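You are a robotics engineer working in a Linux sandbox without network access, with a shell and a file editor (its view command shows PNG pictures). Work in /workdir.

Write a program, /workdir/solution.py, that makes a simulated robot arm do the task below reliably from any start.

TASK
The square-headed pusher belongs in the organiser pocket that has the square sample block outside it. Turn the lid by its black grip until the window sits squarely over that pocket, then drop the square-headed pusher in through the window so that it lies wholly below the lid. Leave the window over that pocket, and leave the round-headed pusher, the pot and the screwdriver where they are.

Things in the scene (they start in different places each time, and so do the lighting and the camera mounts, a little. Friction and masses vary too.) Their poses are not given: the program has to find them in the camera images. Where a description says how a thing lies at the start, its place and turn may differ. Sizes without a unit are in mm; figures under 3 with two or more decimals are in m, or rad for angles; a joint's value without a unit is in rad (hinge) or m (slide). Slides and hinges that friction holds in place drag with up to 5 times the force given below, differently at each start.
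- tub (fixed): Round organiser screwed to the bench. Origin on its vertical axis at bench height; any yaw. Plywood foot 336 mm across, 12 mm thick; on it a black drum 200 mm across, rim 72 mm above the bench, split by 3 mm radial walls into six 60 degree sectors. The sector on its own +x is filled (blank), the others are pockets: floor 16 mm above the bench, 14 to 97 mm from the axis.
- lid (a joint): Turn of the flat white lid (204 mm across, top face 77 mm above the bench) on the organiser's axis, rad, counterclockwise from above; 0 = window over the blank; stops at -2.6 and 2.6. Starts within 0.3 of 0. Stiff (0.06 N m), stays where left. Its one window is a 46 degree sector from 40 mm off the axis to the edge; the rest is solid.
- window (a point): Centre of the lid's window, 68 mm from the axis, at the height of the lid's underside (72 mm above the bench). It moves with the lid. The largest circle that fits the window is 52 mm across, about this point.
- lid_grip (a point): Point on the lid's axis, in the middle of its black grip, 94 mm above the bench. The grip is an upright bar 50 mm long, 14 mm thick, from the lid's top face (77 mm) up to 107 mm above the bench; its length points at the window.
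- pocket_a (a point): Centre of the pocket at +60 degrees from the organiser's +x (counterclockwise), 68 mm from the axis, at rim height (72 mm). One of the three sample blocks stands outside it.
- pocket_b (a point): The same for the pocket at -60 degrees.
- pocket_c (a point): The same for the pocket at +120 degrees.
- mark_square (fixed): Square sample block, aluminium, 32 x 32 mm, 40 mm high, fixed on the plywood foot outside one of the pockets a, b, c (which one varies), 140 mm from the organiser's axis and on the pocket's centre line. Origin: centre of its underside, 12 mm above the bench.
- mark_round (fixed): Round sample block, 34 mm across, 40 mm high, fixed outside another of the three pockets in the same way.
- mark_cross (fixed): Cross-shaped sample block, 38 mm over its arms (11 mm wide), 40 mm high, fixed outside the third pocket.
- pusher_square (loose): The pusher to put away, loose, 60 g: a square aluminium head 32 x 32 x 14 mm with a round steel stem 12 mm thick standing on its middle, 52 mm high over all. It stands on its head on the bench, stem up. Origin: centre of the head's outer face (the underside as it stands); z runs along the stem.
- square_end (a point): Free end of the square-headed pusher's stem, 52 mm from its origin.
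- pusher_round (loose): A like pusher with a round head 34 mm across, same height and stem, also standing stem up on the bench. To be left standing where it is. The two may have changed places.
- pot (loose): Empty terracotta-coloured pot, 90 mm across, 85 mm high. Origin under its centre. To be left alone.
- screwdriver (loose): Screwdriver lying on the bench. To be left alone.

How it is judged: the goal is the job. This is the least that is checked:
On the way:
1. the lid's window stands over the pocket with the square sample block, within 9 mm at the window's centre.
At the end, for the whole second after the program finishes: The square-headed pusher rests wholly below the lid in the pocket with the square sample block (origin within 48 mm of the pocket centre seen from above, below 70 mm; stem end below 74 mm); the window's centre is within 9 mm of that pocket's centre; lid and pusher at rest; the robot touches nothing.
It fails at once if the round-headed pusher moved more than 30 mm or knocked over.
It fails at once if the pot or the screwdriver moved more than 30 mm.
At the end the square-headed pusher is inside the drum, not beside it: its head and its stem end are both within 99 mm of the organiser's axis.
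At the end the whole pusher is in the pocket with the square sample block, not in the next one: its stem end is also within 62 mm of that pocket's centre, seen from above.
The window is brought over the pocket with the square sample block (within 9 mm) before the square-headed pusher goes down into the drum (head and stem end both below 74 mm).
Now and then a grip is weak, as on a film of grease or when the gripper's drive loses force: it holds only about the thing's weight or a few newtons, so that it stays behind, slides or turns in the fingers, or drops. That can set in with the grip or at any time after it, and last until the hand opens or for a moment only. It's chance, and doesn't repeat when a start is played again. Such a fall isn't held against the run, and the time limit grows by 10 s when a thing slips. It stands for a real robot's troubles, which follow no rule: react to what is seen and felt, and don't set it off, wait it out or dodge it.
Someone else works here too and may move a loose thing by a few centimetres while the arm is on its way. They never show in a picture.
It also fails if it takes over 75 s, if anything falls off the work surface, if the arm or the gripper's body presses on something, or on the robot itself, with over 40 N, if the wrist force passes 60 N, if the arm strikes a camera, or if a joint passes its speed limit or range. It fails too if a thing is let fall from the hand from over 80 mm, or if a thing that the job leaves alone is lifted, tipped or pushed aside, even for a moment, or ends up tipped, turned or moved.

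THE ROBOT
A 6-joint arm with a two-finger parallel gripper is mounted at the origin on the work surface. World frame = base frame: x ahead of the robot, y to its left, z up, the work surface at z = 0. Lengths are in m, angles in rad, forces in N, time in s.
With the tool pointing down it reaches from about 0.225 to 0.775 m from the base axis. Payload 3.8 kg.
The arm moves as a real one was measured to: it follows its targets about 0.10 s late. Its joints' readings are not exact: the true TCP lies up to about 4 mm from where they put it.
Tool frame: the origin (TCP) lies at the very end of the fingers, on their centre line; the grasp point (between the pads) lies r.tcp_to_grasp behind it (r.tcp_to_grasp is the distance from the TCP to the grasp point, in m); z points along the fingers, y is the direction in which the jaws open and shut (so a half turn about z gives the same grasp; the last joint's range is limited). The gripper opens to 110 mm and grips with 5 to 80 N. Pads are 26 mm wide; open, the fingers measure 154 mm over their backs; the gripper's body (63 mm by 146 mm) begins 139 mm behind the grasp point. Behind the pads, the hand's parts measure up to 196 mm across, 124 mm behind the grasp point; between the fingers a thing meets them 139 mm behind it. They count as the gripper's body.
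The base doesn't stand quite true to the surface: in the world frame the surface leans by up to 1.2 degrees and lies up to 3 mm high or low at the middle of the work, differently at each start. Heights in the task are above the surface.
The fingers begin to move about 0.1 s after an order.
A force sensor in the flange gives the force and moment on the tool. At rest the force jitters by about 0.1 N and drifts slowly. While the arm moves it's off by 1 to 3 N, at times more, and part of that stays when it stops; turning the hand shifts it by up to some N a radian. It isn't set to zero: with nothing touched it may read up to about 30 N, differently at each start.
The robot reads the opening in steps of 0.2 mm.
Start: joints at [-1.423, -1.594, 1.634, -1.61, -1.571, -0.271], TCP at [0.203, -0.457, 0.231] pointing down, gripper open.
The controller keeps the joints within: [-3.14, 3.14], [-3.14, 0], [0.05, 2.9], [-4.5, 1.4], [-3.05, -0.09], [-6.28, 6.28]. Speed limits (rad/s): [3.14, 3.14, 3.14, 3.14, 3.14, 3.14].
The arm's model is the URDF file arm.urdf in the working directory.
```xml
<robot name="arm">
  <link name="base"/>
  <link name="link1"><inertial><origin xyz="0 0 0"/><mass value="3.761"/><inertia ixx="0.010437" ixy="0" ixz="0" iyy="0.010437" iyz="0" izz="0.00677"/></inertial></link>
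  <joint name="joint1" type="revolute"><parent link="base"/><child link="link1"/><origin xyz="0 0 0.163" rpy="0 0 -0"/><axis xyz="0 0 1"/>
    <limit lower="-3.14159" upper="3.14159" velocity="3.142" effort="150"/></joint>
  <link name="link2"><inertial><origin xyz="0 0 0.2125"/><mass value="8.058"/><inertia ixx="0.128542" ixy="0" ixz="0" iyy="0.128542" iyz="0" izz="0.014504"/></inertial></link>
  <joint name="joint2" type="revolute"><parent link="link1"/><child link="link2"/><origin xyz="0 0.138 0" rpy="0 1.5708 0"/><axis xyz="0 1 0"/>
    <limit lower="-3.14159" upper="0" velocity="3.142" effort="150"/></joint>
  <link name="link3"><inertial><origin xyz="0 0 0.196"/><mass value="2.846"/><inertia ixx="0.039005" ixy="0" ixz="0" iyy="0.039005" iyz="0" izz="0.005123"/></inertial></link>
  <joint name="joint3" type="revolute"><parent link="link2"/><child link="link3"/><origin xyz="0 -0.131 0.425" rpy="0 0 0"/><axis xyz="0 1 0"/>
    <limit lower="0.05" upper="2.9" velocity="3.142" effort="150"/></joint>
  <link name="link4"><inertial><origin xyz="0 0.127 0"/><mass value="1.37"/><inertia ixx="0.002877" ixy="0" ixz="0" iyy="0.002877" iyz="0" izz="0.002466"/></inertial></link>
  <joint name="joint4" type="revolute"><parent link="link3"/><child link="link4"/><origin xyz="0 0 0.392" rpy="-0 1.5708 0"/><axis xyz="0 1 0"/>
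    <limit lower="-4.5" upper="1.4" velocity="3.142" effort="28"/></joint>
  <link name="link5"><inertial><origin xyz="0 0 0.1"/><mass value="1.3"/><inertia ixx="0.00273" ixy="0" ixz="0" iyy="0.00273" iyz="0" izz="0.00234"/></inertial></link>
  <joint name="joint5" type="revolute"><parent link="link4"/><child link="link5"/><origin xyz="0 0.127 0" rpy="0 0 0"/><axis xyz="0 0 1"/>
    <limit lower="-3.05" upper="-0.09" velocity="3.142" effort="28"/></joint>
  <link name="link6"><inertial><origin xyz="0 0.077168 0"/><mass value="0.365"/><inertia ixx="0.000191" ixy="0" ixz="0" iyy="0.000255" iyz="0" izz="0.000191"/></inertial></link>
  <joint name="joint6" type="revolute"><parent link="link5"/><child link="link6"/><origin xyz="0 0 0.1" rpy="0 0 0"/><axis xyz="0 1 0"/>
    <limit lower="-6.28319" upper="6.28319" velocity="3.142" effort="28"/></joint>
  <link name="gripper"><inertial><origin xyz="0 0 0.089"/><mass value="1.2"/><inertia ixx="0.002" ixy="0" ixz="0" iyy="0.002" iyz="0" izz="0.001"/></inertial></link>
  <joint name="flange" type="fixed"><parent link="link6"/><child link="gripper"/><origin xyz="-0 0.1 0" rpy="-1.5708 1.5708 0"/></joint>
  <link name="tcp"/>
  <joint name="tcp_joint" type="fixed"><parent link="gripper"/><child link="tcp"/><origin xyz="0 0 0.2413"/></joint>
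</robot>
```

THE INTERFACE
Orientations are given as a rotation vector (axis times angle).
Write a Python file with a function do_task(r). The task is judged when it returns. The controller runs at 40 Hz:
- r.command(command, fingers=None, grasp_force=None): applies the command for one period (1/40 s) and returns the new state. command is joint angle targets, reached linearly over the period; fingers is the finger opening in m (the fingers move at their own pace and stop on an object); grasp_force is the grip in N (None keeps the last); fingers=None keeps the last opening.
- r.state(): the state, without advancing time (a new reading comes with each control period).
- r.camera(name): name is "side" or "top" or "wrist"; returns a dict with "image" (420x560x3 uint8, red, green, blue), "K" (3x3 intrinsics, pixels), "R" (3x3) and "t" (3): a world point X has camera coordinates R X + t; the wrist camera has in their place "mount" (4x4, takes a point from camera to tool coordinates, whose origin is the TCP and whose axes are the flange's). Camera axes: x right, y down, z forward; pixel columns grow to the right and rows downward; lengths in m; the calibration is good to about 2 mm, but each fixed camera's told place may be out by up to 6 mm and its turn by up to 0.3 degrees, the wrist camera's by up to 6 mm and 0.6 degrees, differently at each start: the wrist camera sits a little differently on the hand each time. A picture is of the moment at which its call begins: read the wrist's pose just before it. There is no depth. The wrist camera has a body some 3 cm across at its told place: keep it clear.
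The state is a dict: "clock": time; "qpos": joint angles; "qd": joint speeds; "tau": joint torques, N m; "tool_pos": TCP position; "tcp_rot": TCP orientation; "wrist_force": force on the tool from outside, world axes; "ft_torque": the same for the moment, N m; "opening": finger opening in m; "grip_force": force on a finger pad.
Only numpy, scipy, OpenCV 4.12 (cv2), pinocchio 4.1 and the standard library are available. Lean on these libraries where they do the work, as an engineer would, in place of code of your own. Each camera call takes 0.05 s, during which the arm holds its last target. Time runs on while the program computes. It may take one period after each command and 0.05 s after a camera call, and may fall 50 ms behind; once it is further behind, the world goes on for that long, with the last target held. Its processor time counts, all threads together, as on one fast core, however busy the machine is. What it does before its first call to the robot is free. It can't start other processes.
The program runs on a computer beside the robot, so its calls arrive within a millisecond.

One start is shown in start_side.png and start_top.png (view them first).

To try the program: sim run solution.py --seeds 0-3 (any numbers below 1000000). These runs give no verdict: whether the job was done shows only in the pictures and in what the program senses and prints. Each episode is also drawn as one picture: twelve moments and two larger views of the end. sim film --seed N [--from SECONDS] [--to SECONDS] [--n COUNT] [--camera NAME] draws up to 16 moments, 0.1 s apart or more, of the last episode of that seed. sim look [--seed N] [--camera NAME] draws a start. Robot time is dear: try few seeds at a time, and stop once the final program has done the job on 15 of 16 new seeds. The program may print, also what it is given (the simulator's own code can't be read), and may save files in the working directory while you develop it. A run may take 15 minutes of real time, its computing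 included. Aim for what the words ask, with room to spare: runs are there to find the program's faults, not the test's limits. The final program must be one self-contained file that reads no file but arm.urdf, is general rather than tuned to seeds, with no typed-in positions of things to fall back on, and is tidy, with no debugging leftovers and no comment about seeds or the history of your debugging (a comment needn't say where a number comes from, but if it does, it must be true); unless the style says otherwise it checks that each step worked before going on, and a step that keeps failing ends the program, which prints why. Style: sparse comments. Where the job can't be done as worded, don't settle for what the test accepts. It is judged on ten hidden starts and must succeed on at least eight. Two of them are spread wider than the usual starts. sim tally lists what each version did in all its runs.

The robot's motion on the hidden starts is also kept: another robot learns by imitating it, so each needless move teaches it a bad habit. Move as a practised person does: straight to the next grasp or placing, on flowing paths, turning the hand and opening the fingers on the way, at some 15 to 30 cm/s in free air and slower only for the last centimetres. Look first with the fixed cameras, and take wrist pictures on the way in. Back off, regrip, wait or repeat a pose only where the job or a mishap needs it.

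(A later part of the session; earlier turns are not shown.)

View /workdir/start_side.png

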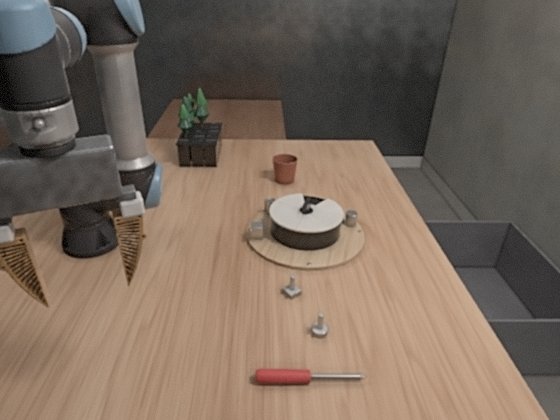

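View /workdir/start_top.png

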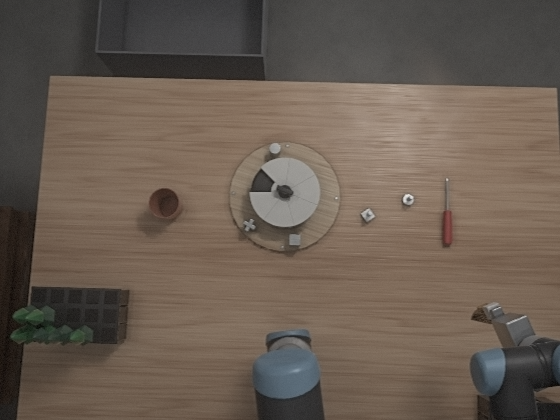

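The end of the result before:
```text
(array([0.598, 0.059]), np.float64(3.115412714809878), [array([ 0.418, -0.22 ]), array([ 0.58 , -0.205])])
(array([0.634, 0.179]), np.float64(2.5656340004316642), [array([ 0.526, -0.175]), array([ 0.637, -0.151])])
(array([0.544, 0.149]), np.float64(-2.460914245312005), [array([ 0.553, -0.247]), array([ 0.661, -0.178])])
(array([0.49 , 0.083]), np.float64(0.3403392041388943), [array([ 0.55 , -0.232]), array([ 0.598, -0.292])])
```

```bash
cd /workdir; sim run dev/probe.py --seeds 0-2; python3 - <<'E'
import cv2,numpy as np,pickle,glob
for j,k in enumerate(['0.04531','0.06804','0.03442']):
    d=pickle.load(open(f'data/probe_{k}.pkl','rb'))
    ims=[p['image'][...,::-1] for p in d['pics'][3:]]
    ims=ims+[ims[0]*0]*(12-len(ims))
    cv2.imwrite(f'pics/p{j}.png',np.vstack([np.hstack(ims[i*3:i*3+3]) for i in range(4)]))
for p,q,s in d['log'][30:75]: print(round(s['clock'],3),np.round(q[0],4),np.round(s['qpos'][0],4),np.round(s['qd'][0],3),np.round(s['wrist_force'],1))
print([(round(s['clock'],2),round(s['opening'],4)) for p,q,s in d['log'][112:160:2]])
E
```

View /workdir/pics/p0.png

View /workdir/pics/p2.png

```text
seed 0: ran (10.1 s)
  peaks (forces smoothed over 0.04 s; joint_speed as a share of its limit): {'wrist_N': 4.82, 'joint_speed': 0.54}
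  printed:
    [0.598 0.059] 3.115412714809878 [array([ 0.418, -0.22 ]), array([ 0.58 , -0.205])]
seed 1: ran (10.1 s)
  peaks (forces smoothed over 0.04 s; joint_speed as a share of its limit): {'wrist_N': 5.66, 'joint_speed': 0.54}
  printed:
    [0.634 0.179] 2.5656340004316642 [array([ 0.526, -0.175]), array([ 0.637, -0.151])]
seed 2: ran (10.1 s)
  peaks (forces smoothed over 0.04 s; joint_speed as a share of its limit): {'wrist_N': 5.11, 'joint_speed': 0.7}; upsets: ['pusher_square was moved 19 mm at 7.0 s']
  printed:
    [0.544 0.149] -2.460914245312005 [array([ 0.553, -0.247]), array([ 0.661, -0.178])]
seed 0 drawn, picture: /workdir/pics/film_7_0.png
seed 1 drawn, picture: /workdir/pics/film_7_1.png
seed 2 drawn, picture: /workdir/pics/film_7_2.png
3 run
0.925 -1.2559 -1.3042 0.489 [-1.2 -3.9 -8.2]
0.95 -1.2402 -1.2916 0.521 [-1.2 -3.2 -8.1]
0.975 -1.2234 -1.2781 0.556 [-1.1 -3.  -6.7]
1.0 -1.2057 -1.2638 0.591 [-1.2 -2.8 -7.9]
1.025 -1.187 -1.2485 0.629 [-0.7 -3.5 -7.8]
1.05 -1.1673 -1.2323 0.666 [-0.6 -4.1 -8.6]
1.075 -1.1466 -1.2152 0.705 [-1.2 -4.7 -8.1]
1.1 -1.1248 -1.1971 0.744 [-0.9 -4.1 -8.6]
1.125 -1.1021 -1.178 0.783 [-0.8 -4.  -8.3]
1.15 -1.0783 -1.1579 0.825 [-1.3 -4.5 -7.2]
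1.175 -1.0535 -1.1368 0.864 [-2.1 -4.3 -9.1]
1.25 -1.0277 -1.079 0.523 [  1.7   1.5 -10. ]
1.275 -1.001 -1.0658 0.548 [-3.  -6.4 -8. ]
1.3 -0.9733 -1.0505 0.68 [-2.9 -7.9 -8.8]
1.325 -0.9449 -1.0318 0.817 [-3.  -7.  -9.7]
1.35 -0.9156 -1.01 0.928 [ -3.3  -5.6 -10.1]
1.375 -0.8857 -0.9857 1.016 [ -1.4  -6.1 -10.2]
1.4 -0.8551 -0.9594 1.081 [ -0.3  -5.6 -10.7]
1.425 -0.824 -0.9317 1.133 [ -0.8  -5.4 -10.6]
1.45 -0.7925 -0.9029 1.173 [ -1.   -3.5 -10.5]
1.475 -0.7607 -0.8732 1.204 [ -0.5  -3.6 -11.3]
1.5 -0.7287 -0.8428 1.228 [ -0.2  -4.5 -10.1]
1.525 -0.6965 -0.8118 1.247 [  0.   -3.2 -11.1]
1.55 -0.6644 -0.7804 1.262 [ -0.6  -2.8 -10. ]
1.575 -0.6325 -0.7488 1.271 [-1.6 -2.1 -8.4]
1.6 -0.6008 -0.717 1.274 [-0.8 -1.9 -9.4]
1.625 -0.5694 -0.6851 1.275 [ -0.9  -4.2 -10.3]
1.65 -0.5385 -0.6532 1.27 [-1.4 -3.  -9.1]
1.675 -0.5081 -0.6216 1.261 [-0.7 -3.  -9.4]
1.7 -0.4784 -0.5902 1.247 [ -1.   -3.9 -10. ]
1.725 -0.4493 -0.5592 1.23 [ -0.8  -4.5 -10.5]
1.75 -0.421 -0.5287 1.21 [-1.2 -4.8 -9.7]
1.825 -0.3936 -0.4531 0.656 [  2.1   1.7 -10.3]
1.85 -0.367 -0.4371 0.649 [-2.5 -4.9 -9.5]
1.875 -0.3413 -0.4197 0.747 [-3.1 -7.1 -7.7]
1.9 -0.3165 -0.3998 0.84 [-3.3 -5.9 -6.9]
1.925 -0.2927 -0.378 0.9 [-3.9 -5.4 -8.7]
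1.95 -0.2699 -0.3552 0.928 [-3.6 -3.9 -9.3]
1.975 -0.2481 -0.3319 0.933 [ -2.5  -3.1 -10.6]
2.0 -0.2272 -0.3087 0.92 [-3.  -2.1 -9.4]
2.025 -0.2073 -0.2859 0.898 [-2.2 -2.3 -9.3]
2.05 -0.1884 -0.2638 0.869 [-1.  -4.1 -8.8]
2.075 -0.1705 -0.2426 0.835 [ -0.7  -3.  -10.2]
2.1 -0.1535 -0.2221 0.799 [-0.7 -2.7 -9.7]
2.125 -0.1374 -0.2027 0.762 [-1.5 -2.4 -9.4]
[(3.12, 0.1105), (3.23, 0.1105), (3.27, 0.1105), (3.33, 0.1076), (3.38, 0.0936), (3.42, 0.0749), (3.48, 0.0554), (3.52, 0.0453), (3.58, 0.042), (3.62, 0.0406), (3.67, 0.0402), (3.73, 0.04), (3.77, 0.04), (3.83, 0.04), (3.88, 0.04), (3.92, 0.04), (3.98, 0.04), (4.03, 0.04), (4.08, 0.04), (4.12, 0.04), (4.17, 0.04), (4.22, 0.04), (4.28, 0.04), (4.38, 0.04)]
```

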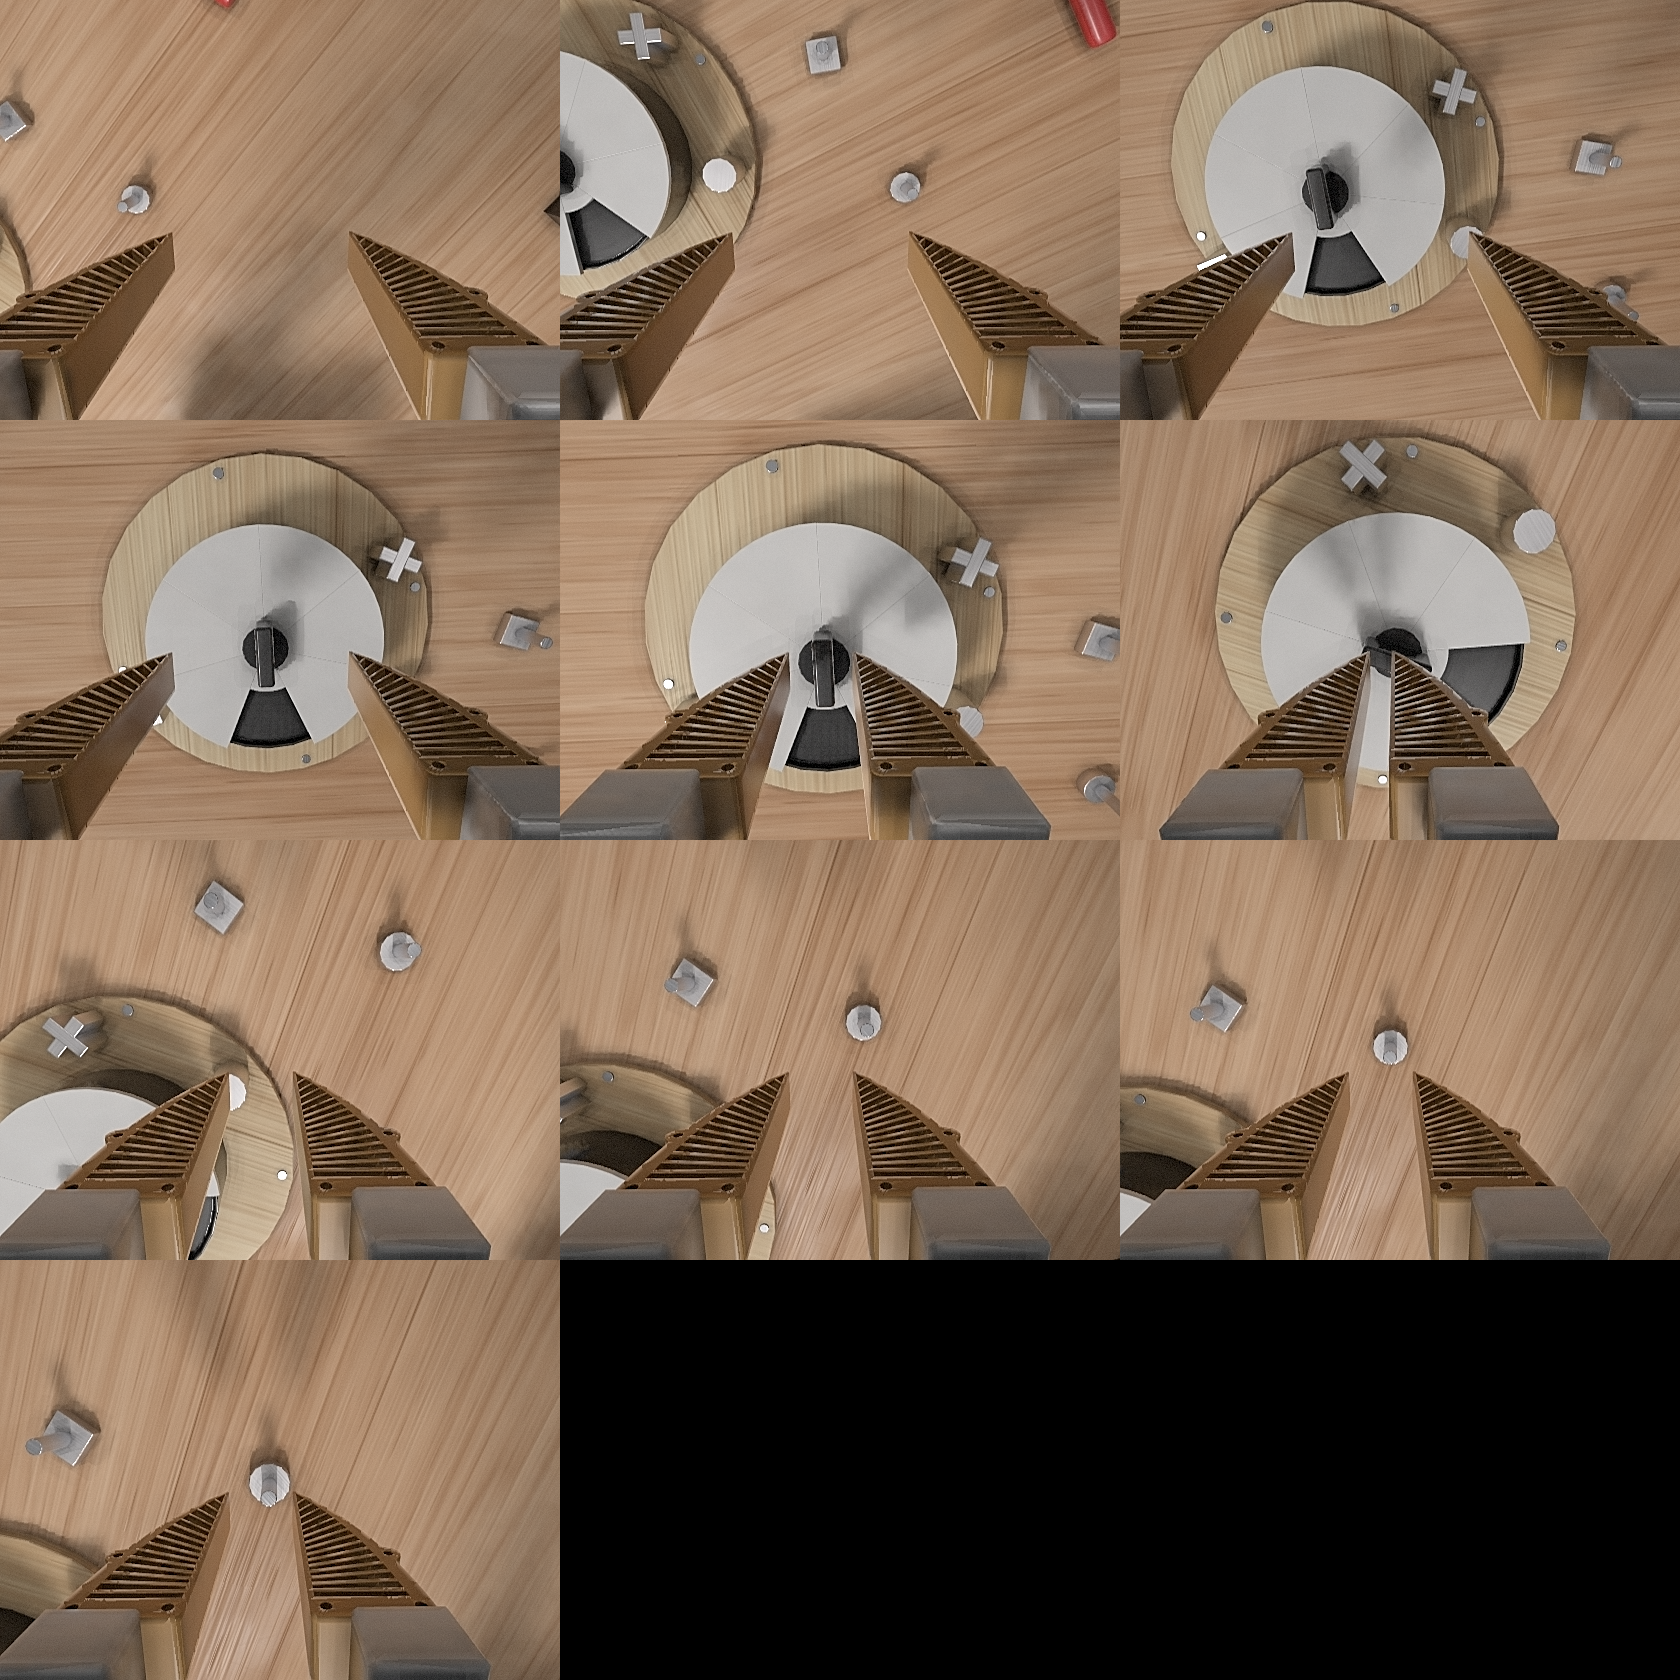

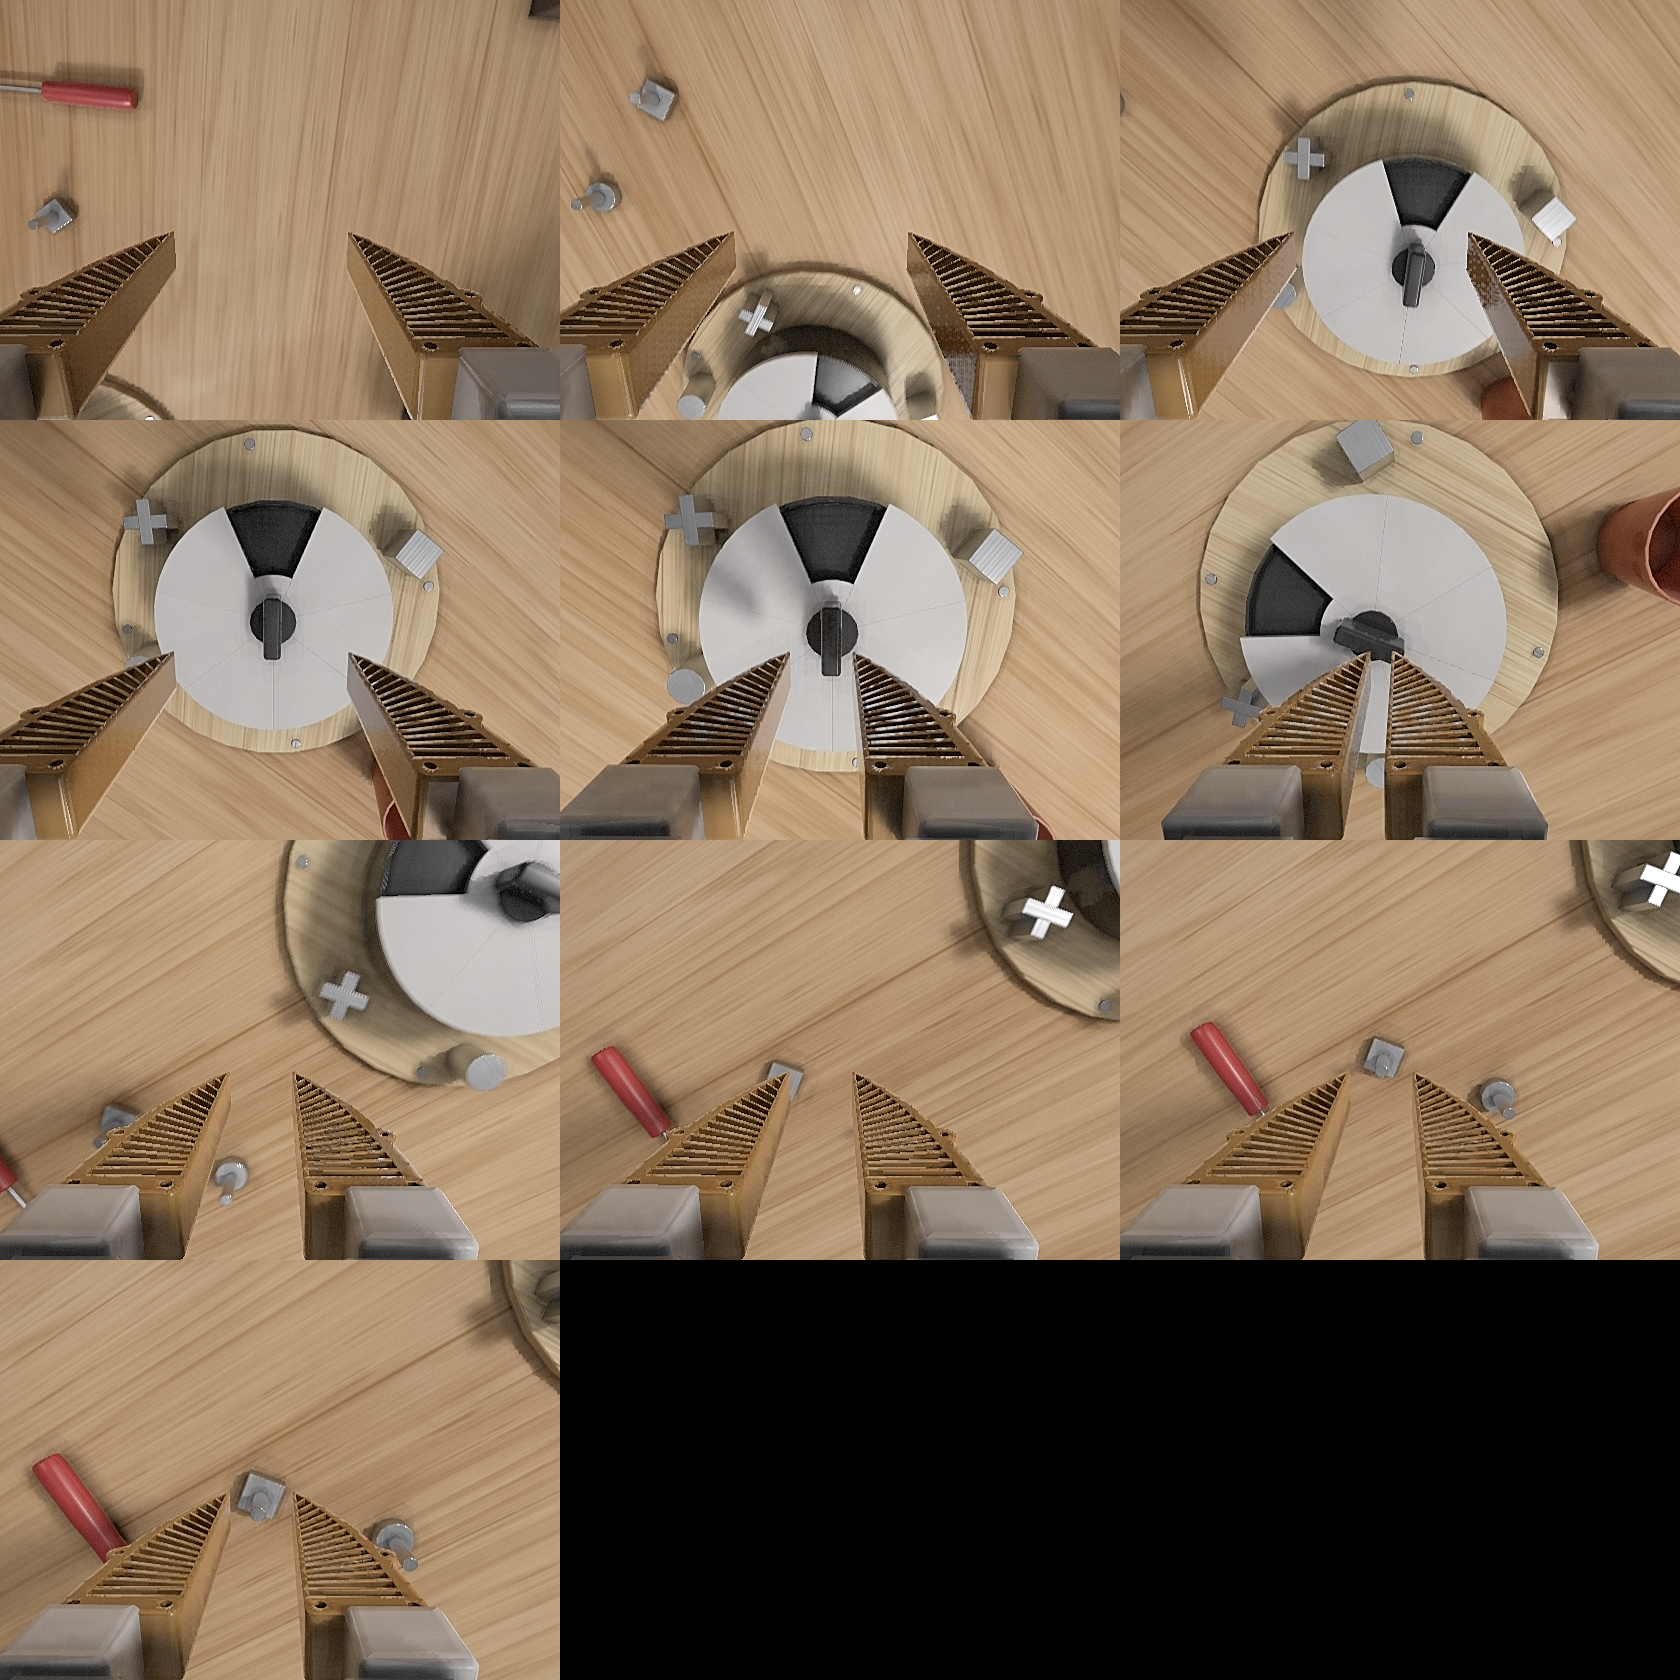

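```bash
cd /workdir; for s in $(seq 4 19); do p=$(sim look --seed $s --camera wrist | awk '{print $2}'); mv $p data/wrist_$s.png; done
cat > dev/vis.py <<'E'
import cv2, numpy as np
from scipy.spatial.transform import Rotation
cv2.setNumThreads(1)

def turn(yaw, pitch=0.0):
    c, s, cp, sp = np.cos(yaw), np.sin(yaw), np.cos(pitch), np.sin(pitch)
    return np.array([[c * cp, -s, c * sp], [s * cp, c, s * sp], [-sp, 0.0, cp]])

def frame(position, rotation=np.eye(3)):
    T = np.eye(4)
    T[:3, :3], T[:3, 3] = rotation, position
    return T

def apply(T, points):
    return points @ T[:3, :3].T + T[:3, 3]

def line(a, b, n, margin=0.1):
    a, b = np.asarray(a, float), np.asarray(b, float)
    points = a + np.linspace(margin, 1 - margin, n)[:, None] * (b - a)
    return np.stack([points, points + 1e-4 * (b - a) / np.linalg.norm(b - a)], 1)

def arc(radius, z, n, start=0.0, stop=2 * np.pi):
    a = start + (stop - start) * (np.arange(n)[:, None] + 0.5) / n + [0, 1e-4 / radius]
    return np.stack([radius * np.cos(a), radius * np.sin(a), np.full_like(a, z)], -1)

def polygon(corners, z, n):
    corners = [(x, y, z) for x, y in corners]
    return np.concatenate([line(a, b, n) for a, b in zip(corners, corners[1:] + corners[:1])])

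def sample(image, uv, **kw):
    return cv2.remap(image, uv.astype(np.float32), None, cv2.INTER_LINEAR, borderMode=cv2.BORDER_REPLICATE)

class View:
    def __init__(self, image, K, pose):
        self.K, self.image = K, image
        self.place(pose)
        rgb = cv2.GaussianBlur(image.astype(np.float32), (5, 5), 0.8)
        red, green, blue = cv2.split(rgb)
        self.light = (red + green + blue) / 3 + 15
        self.warmth = (red - blue) / self.light
        self.features = cv2.merge([self.light, self.warmth])
        self.clear = np.zeros(image.shape[:2], np.uint8)
        self.clear[3:-3, 3:-3] = 1

    def place(self, pose):
        self.eye = pose[:3, 3]
        self.P = self.K @ np.linalg.inv(pose)[:3]

    def project(self, points):
        h = points @ self.P[:, :3].T + self.P[:, 3]
        return h[..., :2] / np.maximum(h[..., 2:], 1e-3)

    def sees(self, uv):
        u = np.clip(uv[..., 0], 0, self.clear.shape[1] - 1).astype(int)
        v = np.clip(uv[..., 1], 0, self.clear.shape[0] - 1).astype(int)
        return self.clear[v, u] > 0

    def trace(self, outline, T):
        uv = self.project(apply(T, outline))
        along = uv[:, 1] - uv[:, 0]
        along /= np.linalg.norm(along, axis=1, keepdims=True) + 1e-12
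        return uv[:, 0], along[:, ::-1] * [1, -1]

    def contrast(self, a, b):
        return np.hypot(2 * (a[..., 0] - b[..., 0]) / (a[..., 0] + b[..., 0]), 2.0 * (a[..., 1] - b[..., 1]))

    def search(self, outline, poses, shifts):
        best = (-1.0, None)
        for T in poses:
            uv0, normal = self.trace(outline, T)
            uv = self.project(apply(T, outline[:, 0]) + shifts[:, None])
            edge = self.contrast(sample(self.features, uv + 1.2 * normal), sample(self.features, uv - 1.2 * normal))
            seen = self.sees(uv)
            score = (np.minimum(edge, 0.45) * seen).sum(1) / np.maximum(seen.sum(1), 0.6 * len(outline))
            i = score.argmax()
            if score[i] > best[0]:
                best = (score[i], frame(T[:3, 3] + shifts[i], T[:3, :3]))
        return best

    def edges(self, uv, normal, reach):
        steps = np.arange(-reach - 1.5, reach + 1.6, 0.5)
        profile = sample(self.features, uv[:, None] + steps[:, None] * normal[:, None])
        d = profile[:, 3:] - profile[:, :-3]
        steps = (steps[3:] + steps[:-3]) / 2
        edge = np.hypot(d[..., 0] / profile[..., 0].mean(1, keepdims=True), 2.0 * d[..., 1])
        i = 1 + (edge * np.exp(-0.5 * (steps / reach) ** 2))[:, 1:-1].argmax(1)
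        a, b, c = (edge[np.arange(len(uv)), i + k] for k in (-1, 0, 1))
        peak = np.clip(0.5 * (c - a) / np.maximum(2 * b - a - c, 1e-6), -1.5, 1.5)
        return steps[i] + 0.5 * peak, b

    def fit(self, outline, T, sigma, reaches=(4, 3, 2, 2), prior=None):
        prior = T if prior is None else prior
        sigma = np.asarray(sigma)
        for reach in reaches:
            uv, normal = self.trace(outline, T)
            offset, strength = self.edges(uv, normal, reach)
            seen = self.sees(uv)
            points = apply(T, outline[:, 0])
            depth = points @ self.P[2, :3] + self.P[2, 3]
            g = (normal @ self.P[:2, :3] - (normal * uv).sum(1)[:, None] * self.P[2, :3]) / depth[:, None]
            J = np.hstack([g, np.cross(points - T[:3, 3], g)]) * sigma
            drift = np.r_[T[:3, 3] - prior[:3, 3], cv2.Rodrigues(T[:3, :3] @ prior[:3, :3].T)[0][:, 0]] / sigma
            step = np.zeros(6)
            for _ in range(3):
                w = seen * np.minimum(strength / 0.2, 1) / (1 + ((offset - J @ step) / (0.3 * reach)) ** 2)
                step = np.linalg.solve(J.T @ (w[:, None] * J) + np.eye(6), J.T @ (w * offset) - drift)
            miss = offset - J @ step
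            step *= sigma
            T = frame(T[:3, 3] + step[:3], cv2.Rodrigues(step[3:])[0] @ T[:3, :3])
        hit = np.minimum(strength / 0.12, 1) * np.exp(-0.5 * (miss / 0.7) ** 2)
        self.dbg=(miss,strength,seen)
        return T, (hit * seen).sum() / max(seen.sum(), 1), seen.mean()

def grid(span, step):
    a = np.arange(-span, span + 1e-9, step)
    return np.array([(x, y, 0) for x in a for y in a])
E
cat > dev/fing.py <<'E'
import sys,pickle,glob; sys.path.insert(0,'dev')
from vis import *
from scipy.optimize import least_squares
def model(g,o):
    w0,w1,e0,e1,t0,t1=g/1000; L=.08; out=[]
    for s in(1,-1):
        h=o/2
        out+=[line((-w0,s*(h+e0),0),(w0,s*(h+e0),0),10),line((w0,s*(h+e0),0),(w1,s*(h+e1),-L),24,.04),
              line((-w0,s*(h+t0),0),(-(w0+w1)/2,s*(h+t1),-L/2),20,.05)]
    return np.concatenate(out)
S=[]
for f in sorted(glob.glob('data/probe_*')):
    d=pickle.load(open(f,'rb')); S.append([(p['image'],p['state']['opening']) for p in d['pics'][2:]]); K=d['pics'][2]['K'];M=d['pics'][2]['mount']
for s in range(4,20): S.append([(cv2.imread(f'data/wrist_{s}.png')[...,::-1].copy(),.1105)])
g=np.array([11.5,12,0,0,1,17.])
if len(sys.argv)>1: g=np.array(eval(sys.argv[1]))
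V=[[(View(im,K,M),o) for im,o in s] for s in S]
for it in range(4):
    Ts=[];obs=[]
    for s in V:
        v,o=s[0]; m=model(g,o)
        T=v.search(m,[frame([0,0,z]) for z in(-.004,0,.004)],grid(.009,.001))[1]
        T,q,_=v.fit(m,T,[.004]*3+[.006]*3,prior=np.eye(4)); Ts.append(np.r_[T[:3,3],Rotation.from_matrix(T[:3,:3]).as_rotvec()])
        for v,o in s:
            uv,n=v.trace(model(g,o),T); off,st=v.edges(uv,n,3); obs.append((len(Ts)-1,v,o,uv+off[:,None]*n,n,v.sees(uv)*np.minimum(st/.2,1)))
    def res(x):
        g=x[:6];X=x[6:].reshape(-1,6);r=[]; c={}
        for i,v,o,uv,n,w in obs:
            if o not in c:c[o]=model(g,o)[:,0]
            T=frame(X[i,:3],cv2.Rodrigues(X[i,3:])[0]); r.append(((v.project(apply(T,c[o]))-uv)*n).sum(1)*w)
        cam=np.array([apply(frame(a[:3],cv2.Rodrigues(a[3:])[0]),M[:3,3])-M[:3,3] for a in X])
        return np.r_[np.concatenate(r),cam.ravel()/.004*.4,X[:,3:].ravel()/.006*.4]
    x=least_squares(res,np.r_[g,np.ravel(Ts)],loss='soft_l1',f_scale=.5,x_scale='jac',max_nfev=8).x; g=x[:6]; print(g.round(2),np.median(abs(res(x))))
X=x[6:].reshape(-1,6); print(np.c_[X[:,:3]*1000,np.degrees(X[:,3:])].round(2)); print(X.mean(0)*1000)
o=[]
for i,j in((0,0),(1,5),(2,6)):
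    v,op=V[i][j]; im=cv2.resize(v.image[210:,:,::-1],None,fx=3,fy=3,interpolation=cv2.INTER_CUBIC)
    for u in v.trace(model(g,op),frame(X[i,:3],cv2.Rodrigues(X[i,3:])[0]))[0]: cv2.circle(im,(round(u[0]*3+1),round((u[1]-210)*3+1)),1,(0,255,0),-1)
    o.append(im)
cv2.imwrite('pics/m.png',np.vstack(o))
E
python3 dev/fing.py
```

View /workdir/pics/m.png

```text
[12.56 12.3   0.1  -0.28 -0.28 17.02] 0.3348243066173907
[12.67 12.68  0.13 -0.29 -1.04 17.11] 0.3321573638260219
[12.72 12.17  0.15 -0.34 -1.49 18.69] 0.3124252677657682
[12.76 11.82  0.2  -0.35 -1.51 19.37] 0.31658697993117924
[[ 2.04 -1.09  0.81  0.33 -0.12  0.13]
 [ 1.31 -1.04 -1.68 -0.48  0.27 -0.35]
 [ 0.39  4.39 -0.62 -0.21  0.35 -0.31]
 [-3.25  0.39  4.83 -0.05  0.15 -0.49]
 [-6.43 -1.27  2.92 -0.15 -0.03  0.16]
 [-1.72 -1.28 -4.09 -0.22  0.18 -0.28]
 [-1.24  1.46 -1.95 -0.14  0.49 -0.11]
 [-0.57  1.94 -0.8   0.13  0.09  0.19]
 [-2.79 -2.37 -0.56 -0.13 -0.57 -0.1 ]
 [ 1.18  4.48  2.89 -0.29  0.22 -0.38]
 [ 2.47 -2.12  2.64  0.47  0.06  0.02]
 [-3.69  1.03 -3.93 -0.56 -0.04  0.18]
 [-2.61 -3.39 -2.08 -0.12 -0.7   0.11]
 [ 0.11 -0.74 -0.68 -0.2  -0.03 -0.61]
 [-1.88  5.94 -3.49 -0.68  0.27  0.  ]
 [ 1.26  1.01 -2.54  0.17 -0.34  0.15]
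 [-5.65  0.89 -3.41 -0.02 -0.22  0.28]
 [ 1.13 -0.53 -3.78 -0.06  0.17  0.2 ]
 [-1.28  3.49  0.2   0.02 -0.42  0.3 ]]
[-1.11581978  0.5901675  -0.80683437 -2.02710054 -0.1981695  -0.84009099]
```

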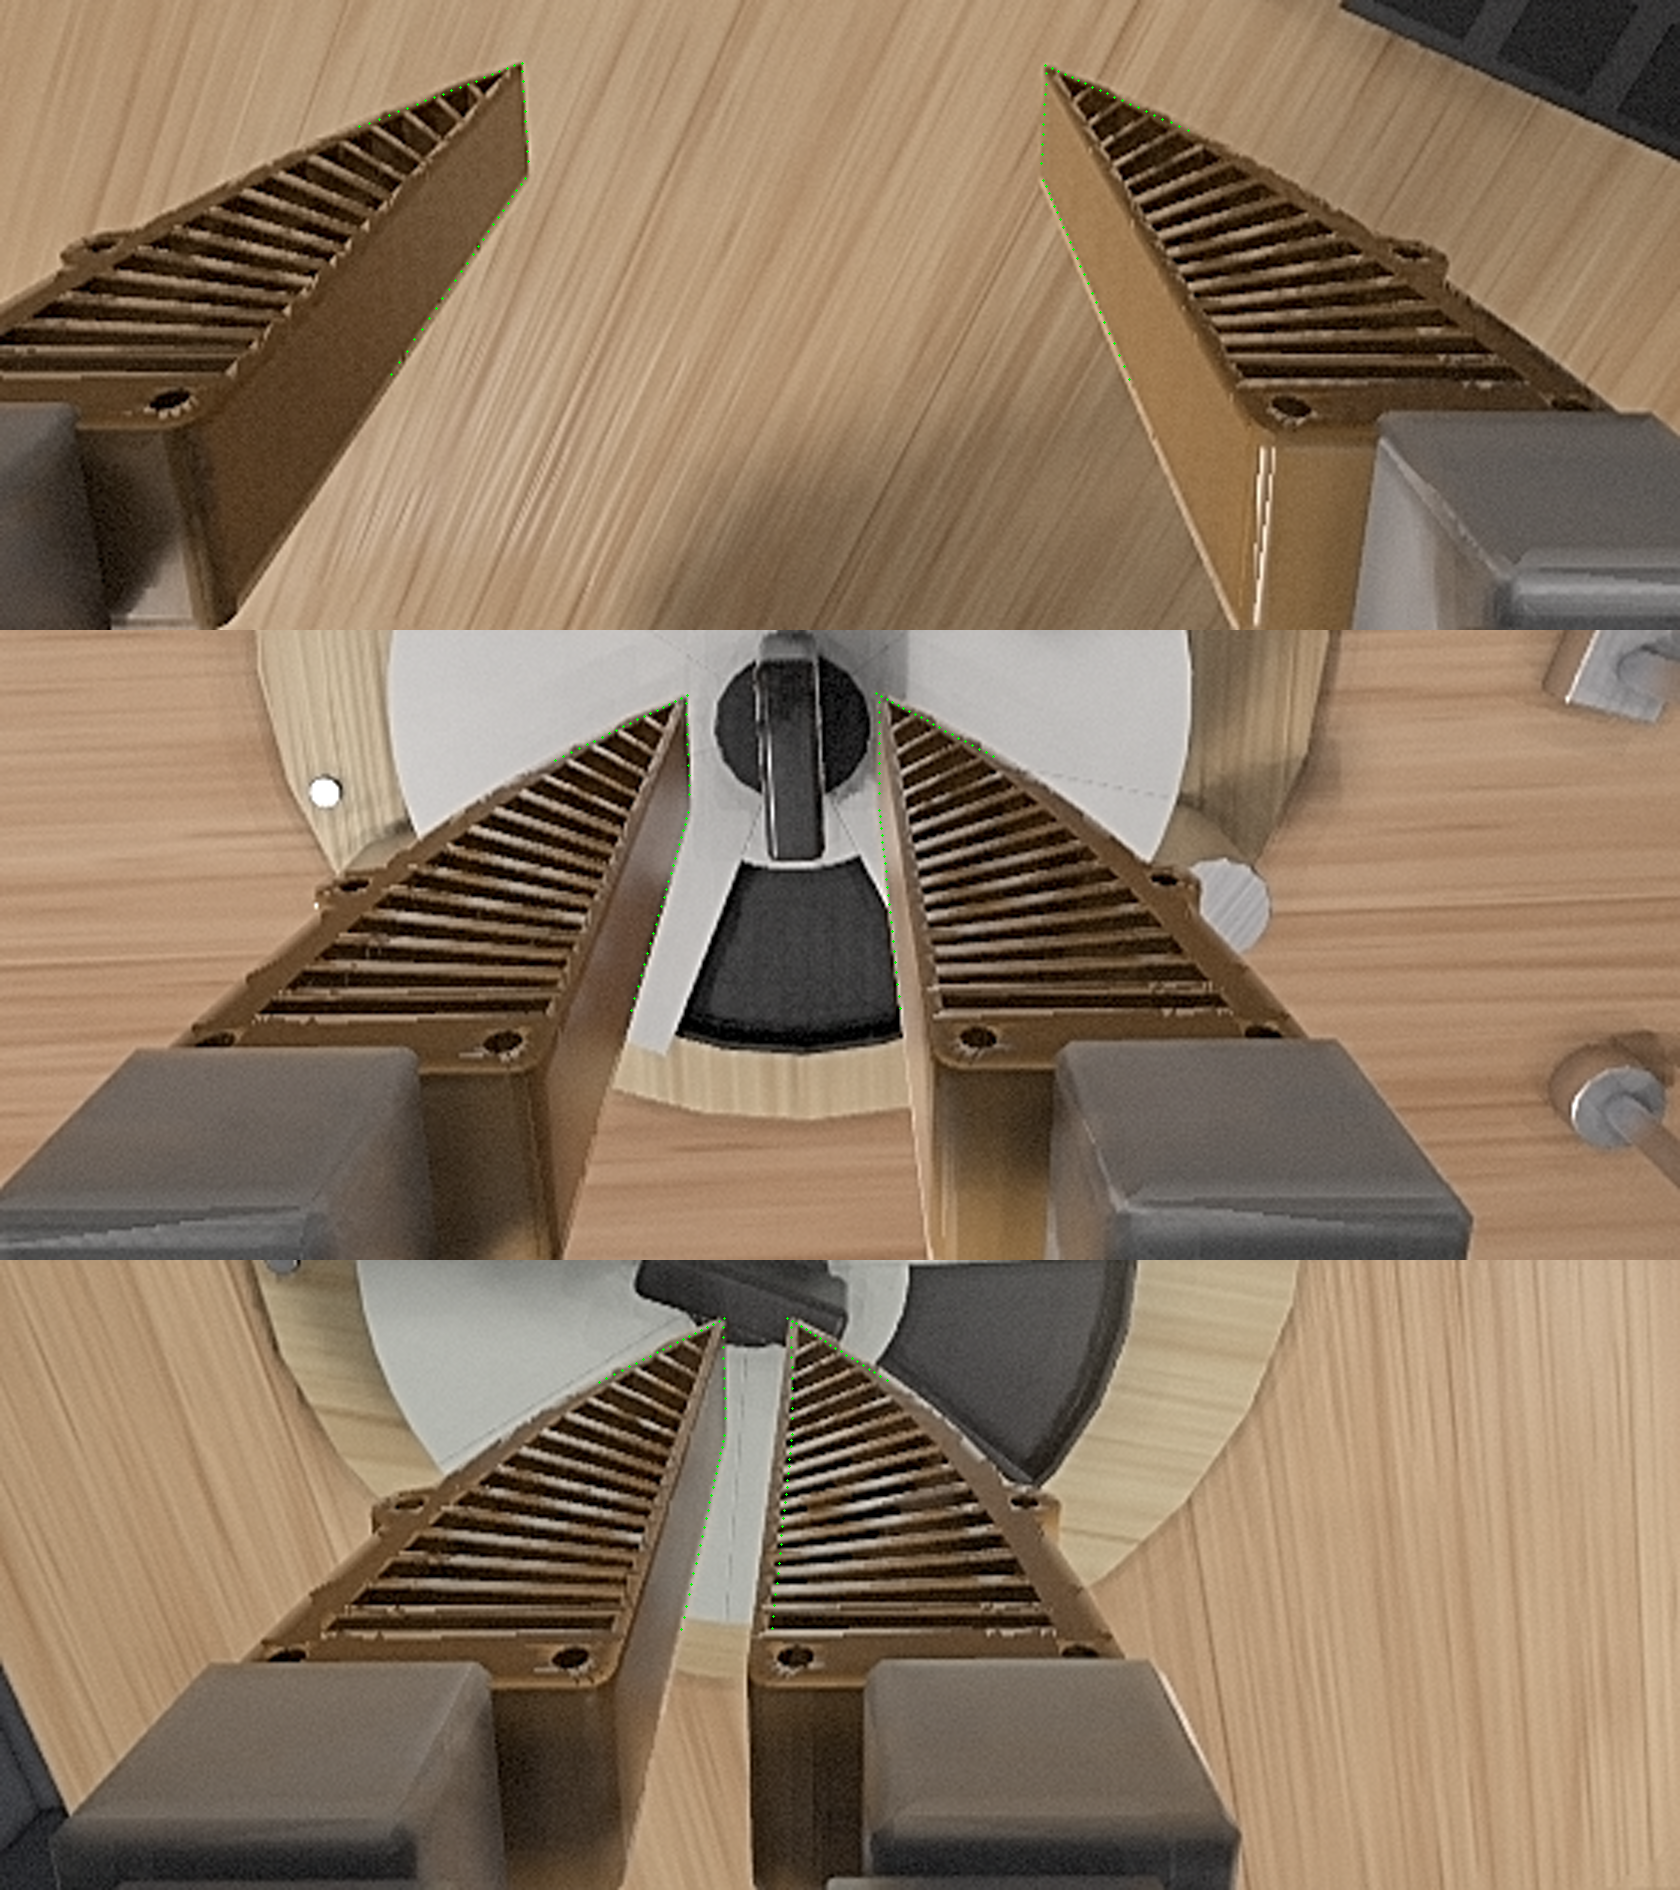

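```bash
cd /workdir; python3 - <<'E'
s=open('dev/vis.py').read()
s=s.replace("def edges(self, uv, normal, reach):","def edges(self, uv, normal, reach, first=False):")
s=s.replace("""        i = 1 + (edge * np.exp(-0.5 * (steps / reach) ** 2))[:, 1:-1].argmax(1)
""","""        merit = (edge * np.exp(-0.5 * (steps / reach) ** 2))[:, 1:-1]
        if first:
            merit = (merit > 0.55 * merit.max(1, keepdims=True)) & (edge[:, 1:-1] >= edge[:, 2:])
        i = 1 + merit.argmax(1)
""")
s=s.replace("prior=None):","prior=None, first=False):").replace("self.edges(uv, normal, reach)\n","self.edges(uv, normal, reach, first)\n")
open('dev/vis.py','w').write(s)
s=open('dev/fing.py').read()
s=s.replace("""        out+=[line((-w0,s*(h+e0),0),(w0,s*(h+e0),0),10),line((w0,s*(h+e0),0),(w1,s*(h+e1),-L),24,.04),
              line((-w0,s*(h+t0),0),(-(w0+w1)/2,s*(h+t1),-L/2),20,.05)]""","""        out+=[np.concatenate([line((-w0,s*(h+e0),0),(w0,s*(h+e0),0),14),line((w0,s*(h+e0),0),(w1,s*(h+e1),-L),28,.04),
              line((-(w0+w1)/2,s*(h+t1),-.06),(-w0,s*(h+t0),0),28,.05)])[:,::s*SG]]""").replace("L=.08","L=.1").replace("def model","SG=1\ndef model")
s=s.replace("prior=np.eye(4))","prior=np.eye(4),first=True,reaches=(4,4,3,3))").replace("v.edges(uv,n,3)","v.edges(uv,n,3,True)").replace("        for v,o in s:\n","        for v,o in s:\n            if o<.035: continue\n")
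s=s.replace("g=np.array([11.5,12,0,0,1,17.])","g=np.array([12.9,12.9,0,0,1,27.])")
s+="""
uv,n=v.trace(model(g,.11),np.eye(4)); print(uv[[5,75]],n[[5,75]])
for s in V[:3]:
  for v,o in s:
    if o<.1: continue
    m=model(g,o);T=v.search(m,[frame([0,0,z]) for z in(-.004,0,.004)],grid(.009,.001))[1]
    T,q,_=v.fit(m,T,[.004]*3+[.006]*3,prior=np.eye(4),first=True,reaches=(4,4,3,3)); print((T[:3,3]*1000).round(2),np.degrees(cv2.Rodrigues(T[:3,:3])[0].ravel()).round(2),round(q,2))
  print()
"""
open('dev/fing.py','w').write(s)
E
python3 dev/fing.py
```

```text
[13.16 11.96  0.76  0.44 -1.88 28.5 ] 0.410626173644072
[13.32 11.1   0.98  0.4  -2.64 29.5 ] 0.5037766808696897
[13.67 10.01  1.24  0.28 -3.53 30.64] 0.5296386791484917
[13.78  9.68  1.53 -0.04 -3.87 30.16] 0.553638788870565
[[ 3.95 -1.11  5.16  0.23 -0.41 -0.04]
 [ 2.65 -1.1   3.39 -0.45 -0.59 -0.22]
 [ 1.66  4.74  5.02 -0.48 -0.43 -0.36]
 [-2.07  0.66 10.51 -0.25 -0.64 -0.45]
 [-4.67 -0.81  7.71  0.18 -0.28 -0.71]
 [-0.8  -0.98  1.51 -0.27 -0.78 -0.49]
 [ 0.08  1.78  3.61 -0.25 -0.25 -0.03]
 [ 1.59  2.17  3.91  0.04 -0.08  0.31]
 [-2.05 -2.02  4.83 -0.09 -1.72 -0.51]
 [ 2.36  4.87  8.48 -0.44 -0.68 -0.43]
 [ 3.92 -1.96  7.86  0.3  -0.66  0.17]
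 [-2.88  1.36  1.77 -0.68 -1.19  0.15]
 [-1.03 -3.    2.4   0.19 -1.3  -0.69]
 [ 1.43 -0.56  4.46 -0.37 -0.89 -0.4 ]
 [-0.58  6.25  1.57 -0.82 -0.53  0.23]
 [ 2.32  1.28  2.89 -0.03 -1.23  0.35]
 [-4.36  1.38  1.55  0.13 -0.92 -0.46]
 [ 2.16 -0.24  1.66 -0.1  -0.86 -0.  ]
 [-0.33  3.82  5.78 -0.11 -1.48  0.32]]
[  0.17524028   0.86967584   4.42403034  -3.00840984 -13.7031993
  -2.98949769]
[[170.29214522 242.49448115]
 [348.02873701 242.74061705]] [[ 0.99732063 -0.07315439]
 [-0.99879168 -0.04914445]]
[ 3.42 -0.7   6.56] [-0.01 -0.83 -0.2 ] 0.7
[ 3.51 -0.65  6.51] [ 0.12 -0.49 -0.09] 0.69
[ 4.36 -0.69  5.83] [ 0.2  -0.39  0.53] 0.57
[ 3.66  0.37 -0.24] [-0.4  -0.35 -0.32] 0.52
[ 4.94 -0.62  5.81] [ 0.23 -0.29  0.69] 0.57

[ 2.55 -0.78  3.66] [-0.6  -0.48 -0.16] 0.69
[ 3.56 -1.83 -0.79] [-0.32 -0.21  0.28] 0.56
[ 2.69 -0.9   2.99] [-0.53 -0.38 -0.35] 0.64
[ 3.04 -1.68  0.35] [-0.29 -0.11  0.28] 0.59
[ 2.81 -0.83  3.39] [-0.53 -0.29 -0.46] 0.67

[1.53 4.96 5.24] [-0.3  -0.52 -0.52] 0.73
[1.5  4.98 5.07] [-0.24 -0.61 -0.53] 0.72
[1.57 4.9  4.72] [-0.29 -0.5  -0.62] 0.78
[1.41 4.95 4.9 ] [-0.2  -0.6  -0.72] 0.75
[1.59 5.01 5.24] [-0.28 -0.5  -0.59] 0.69
```

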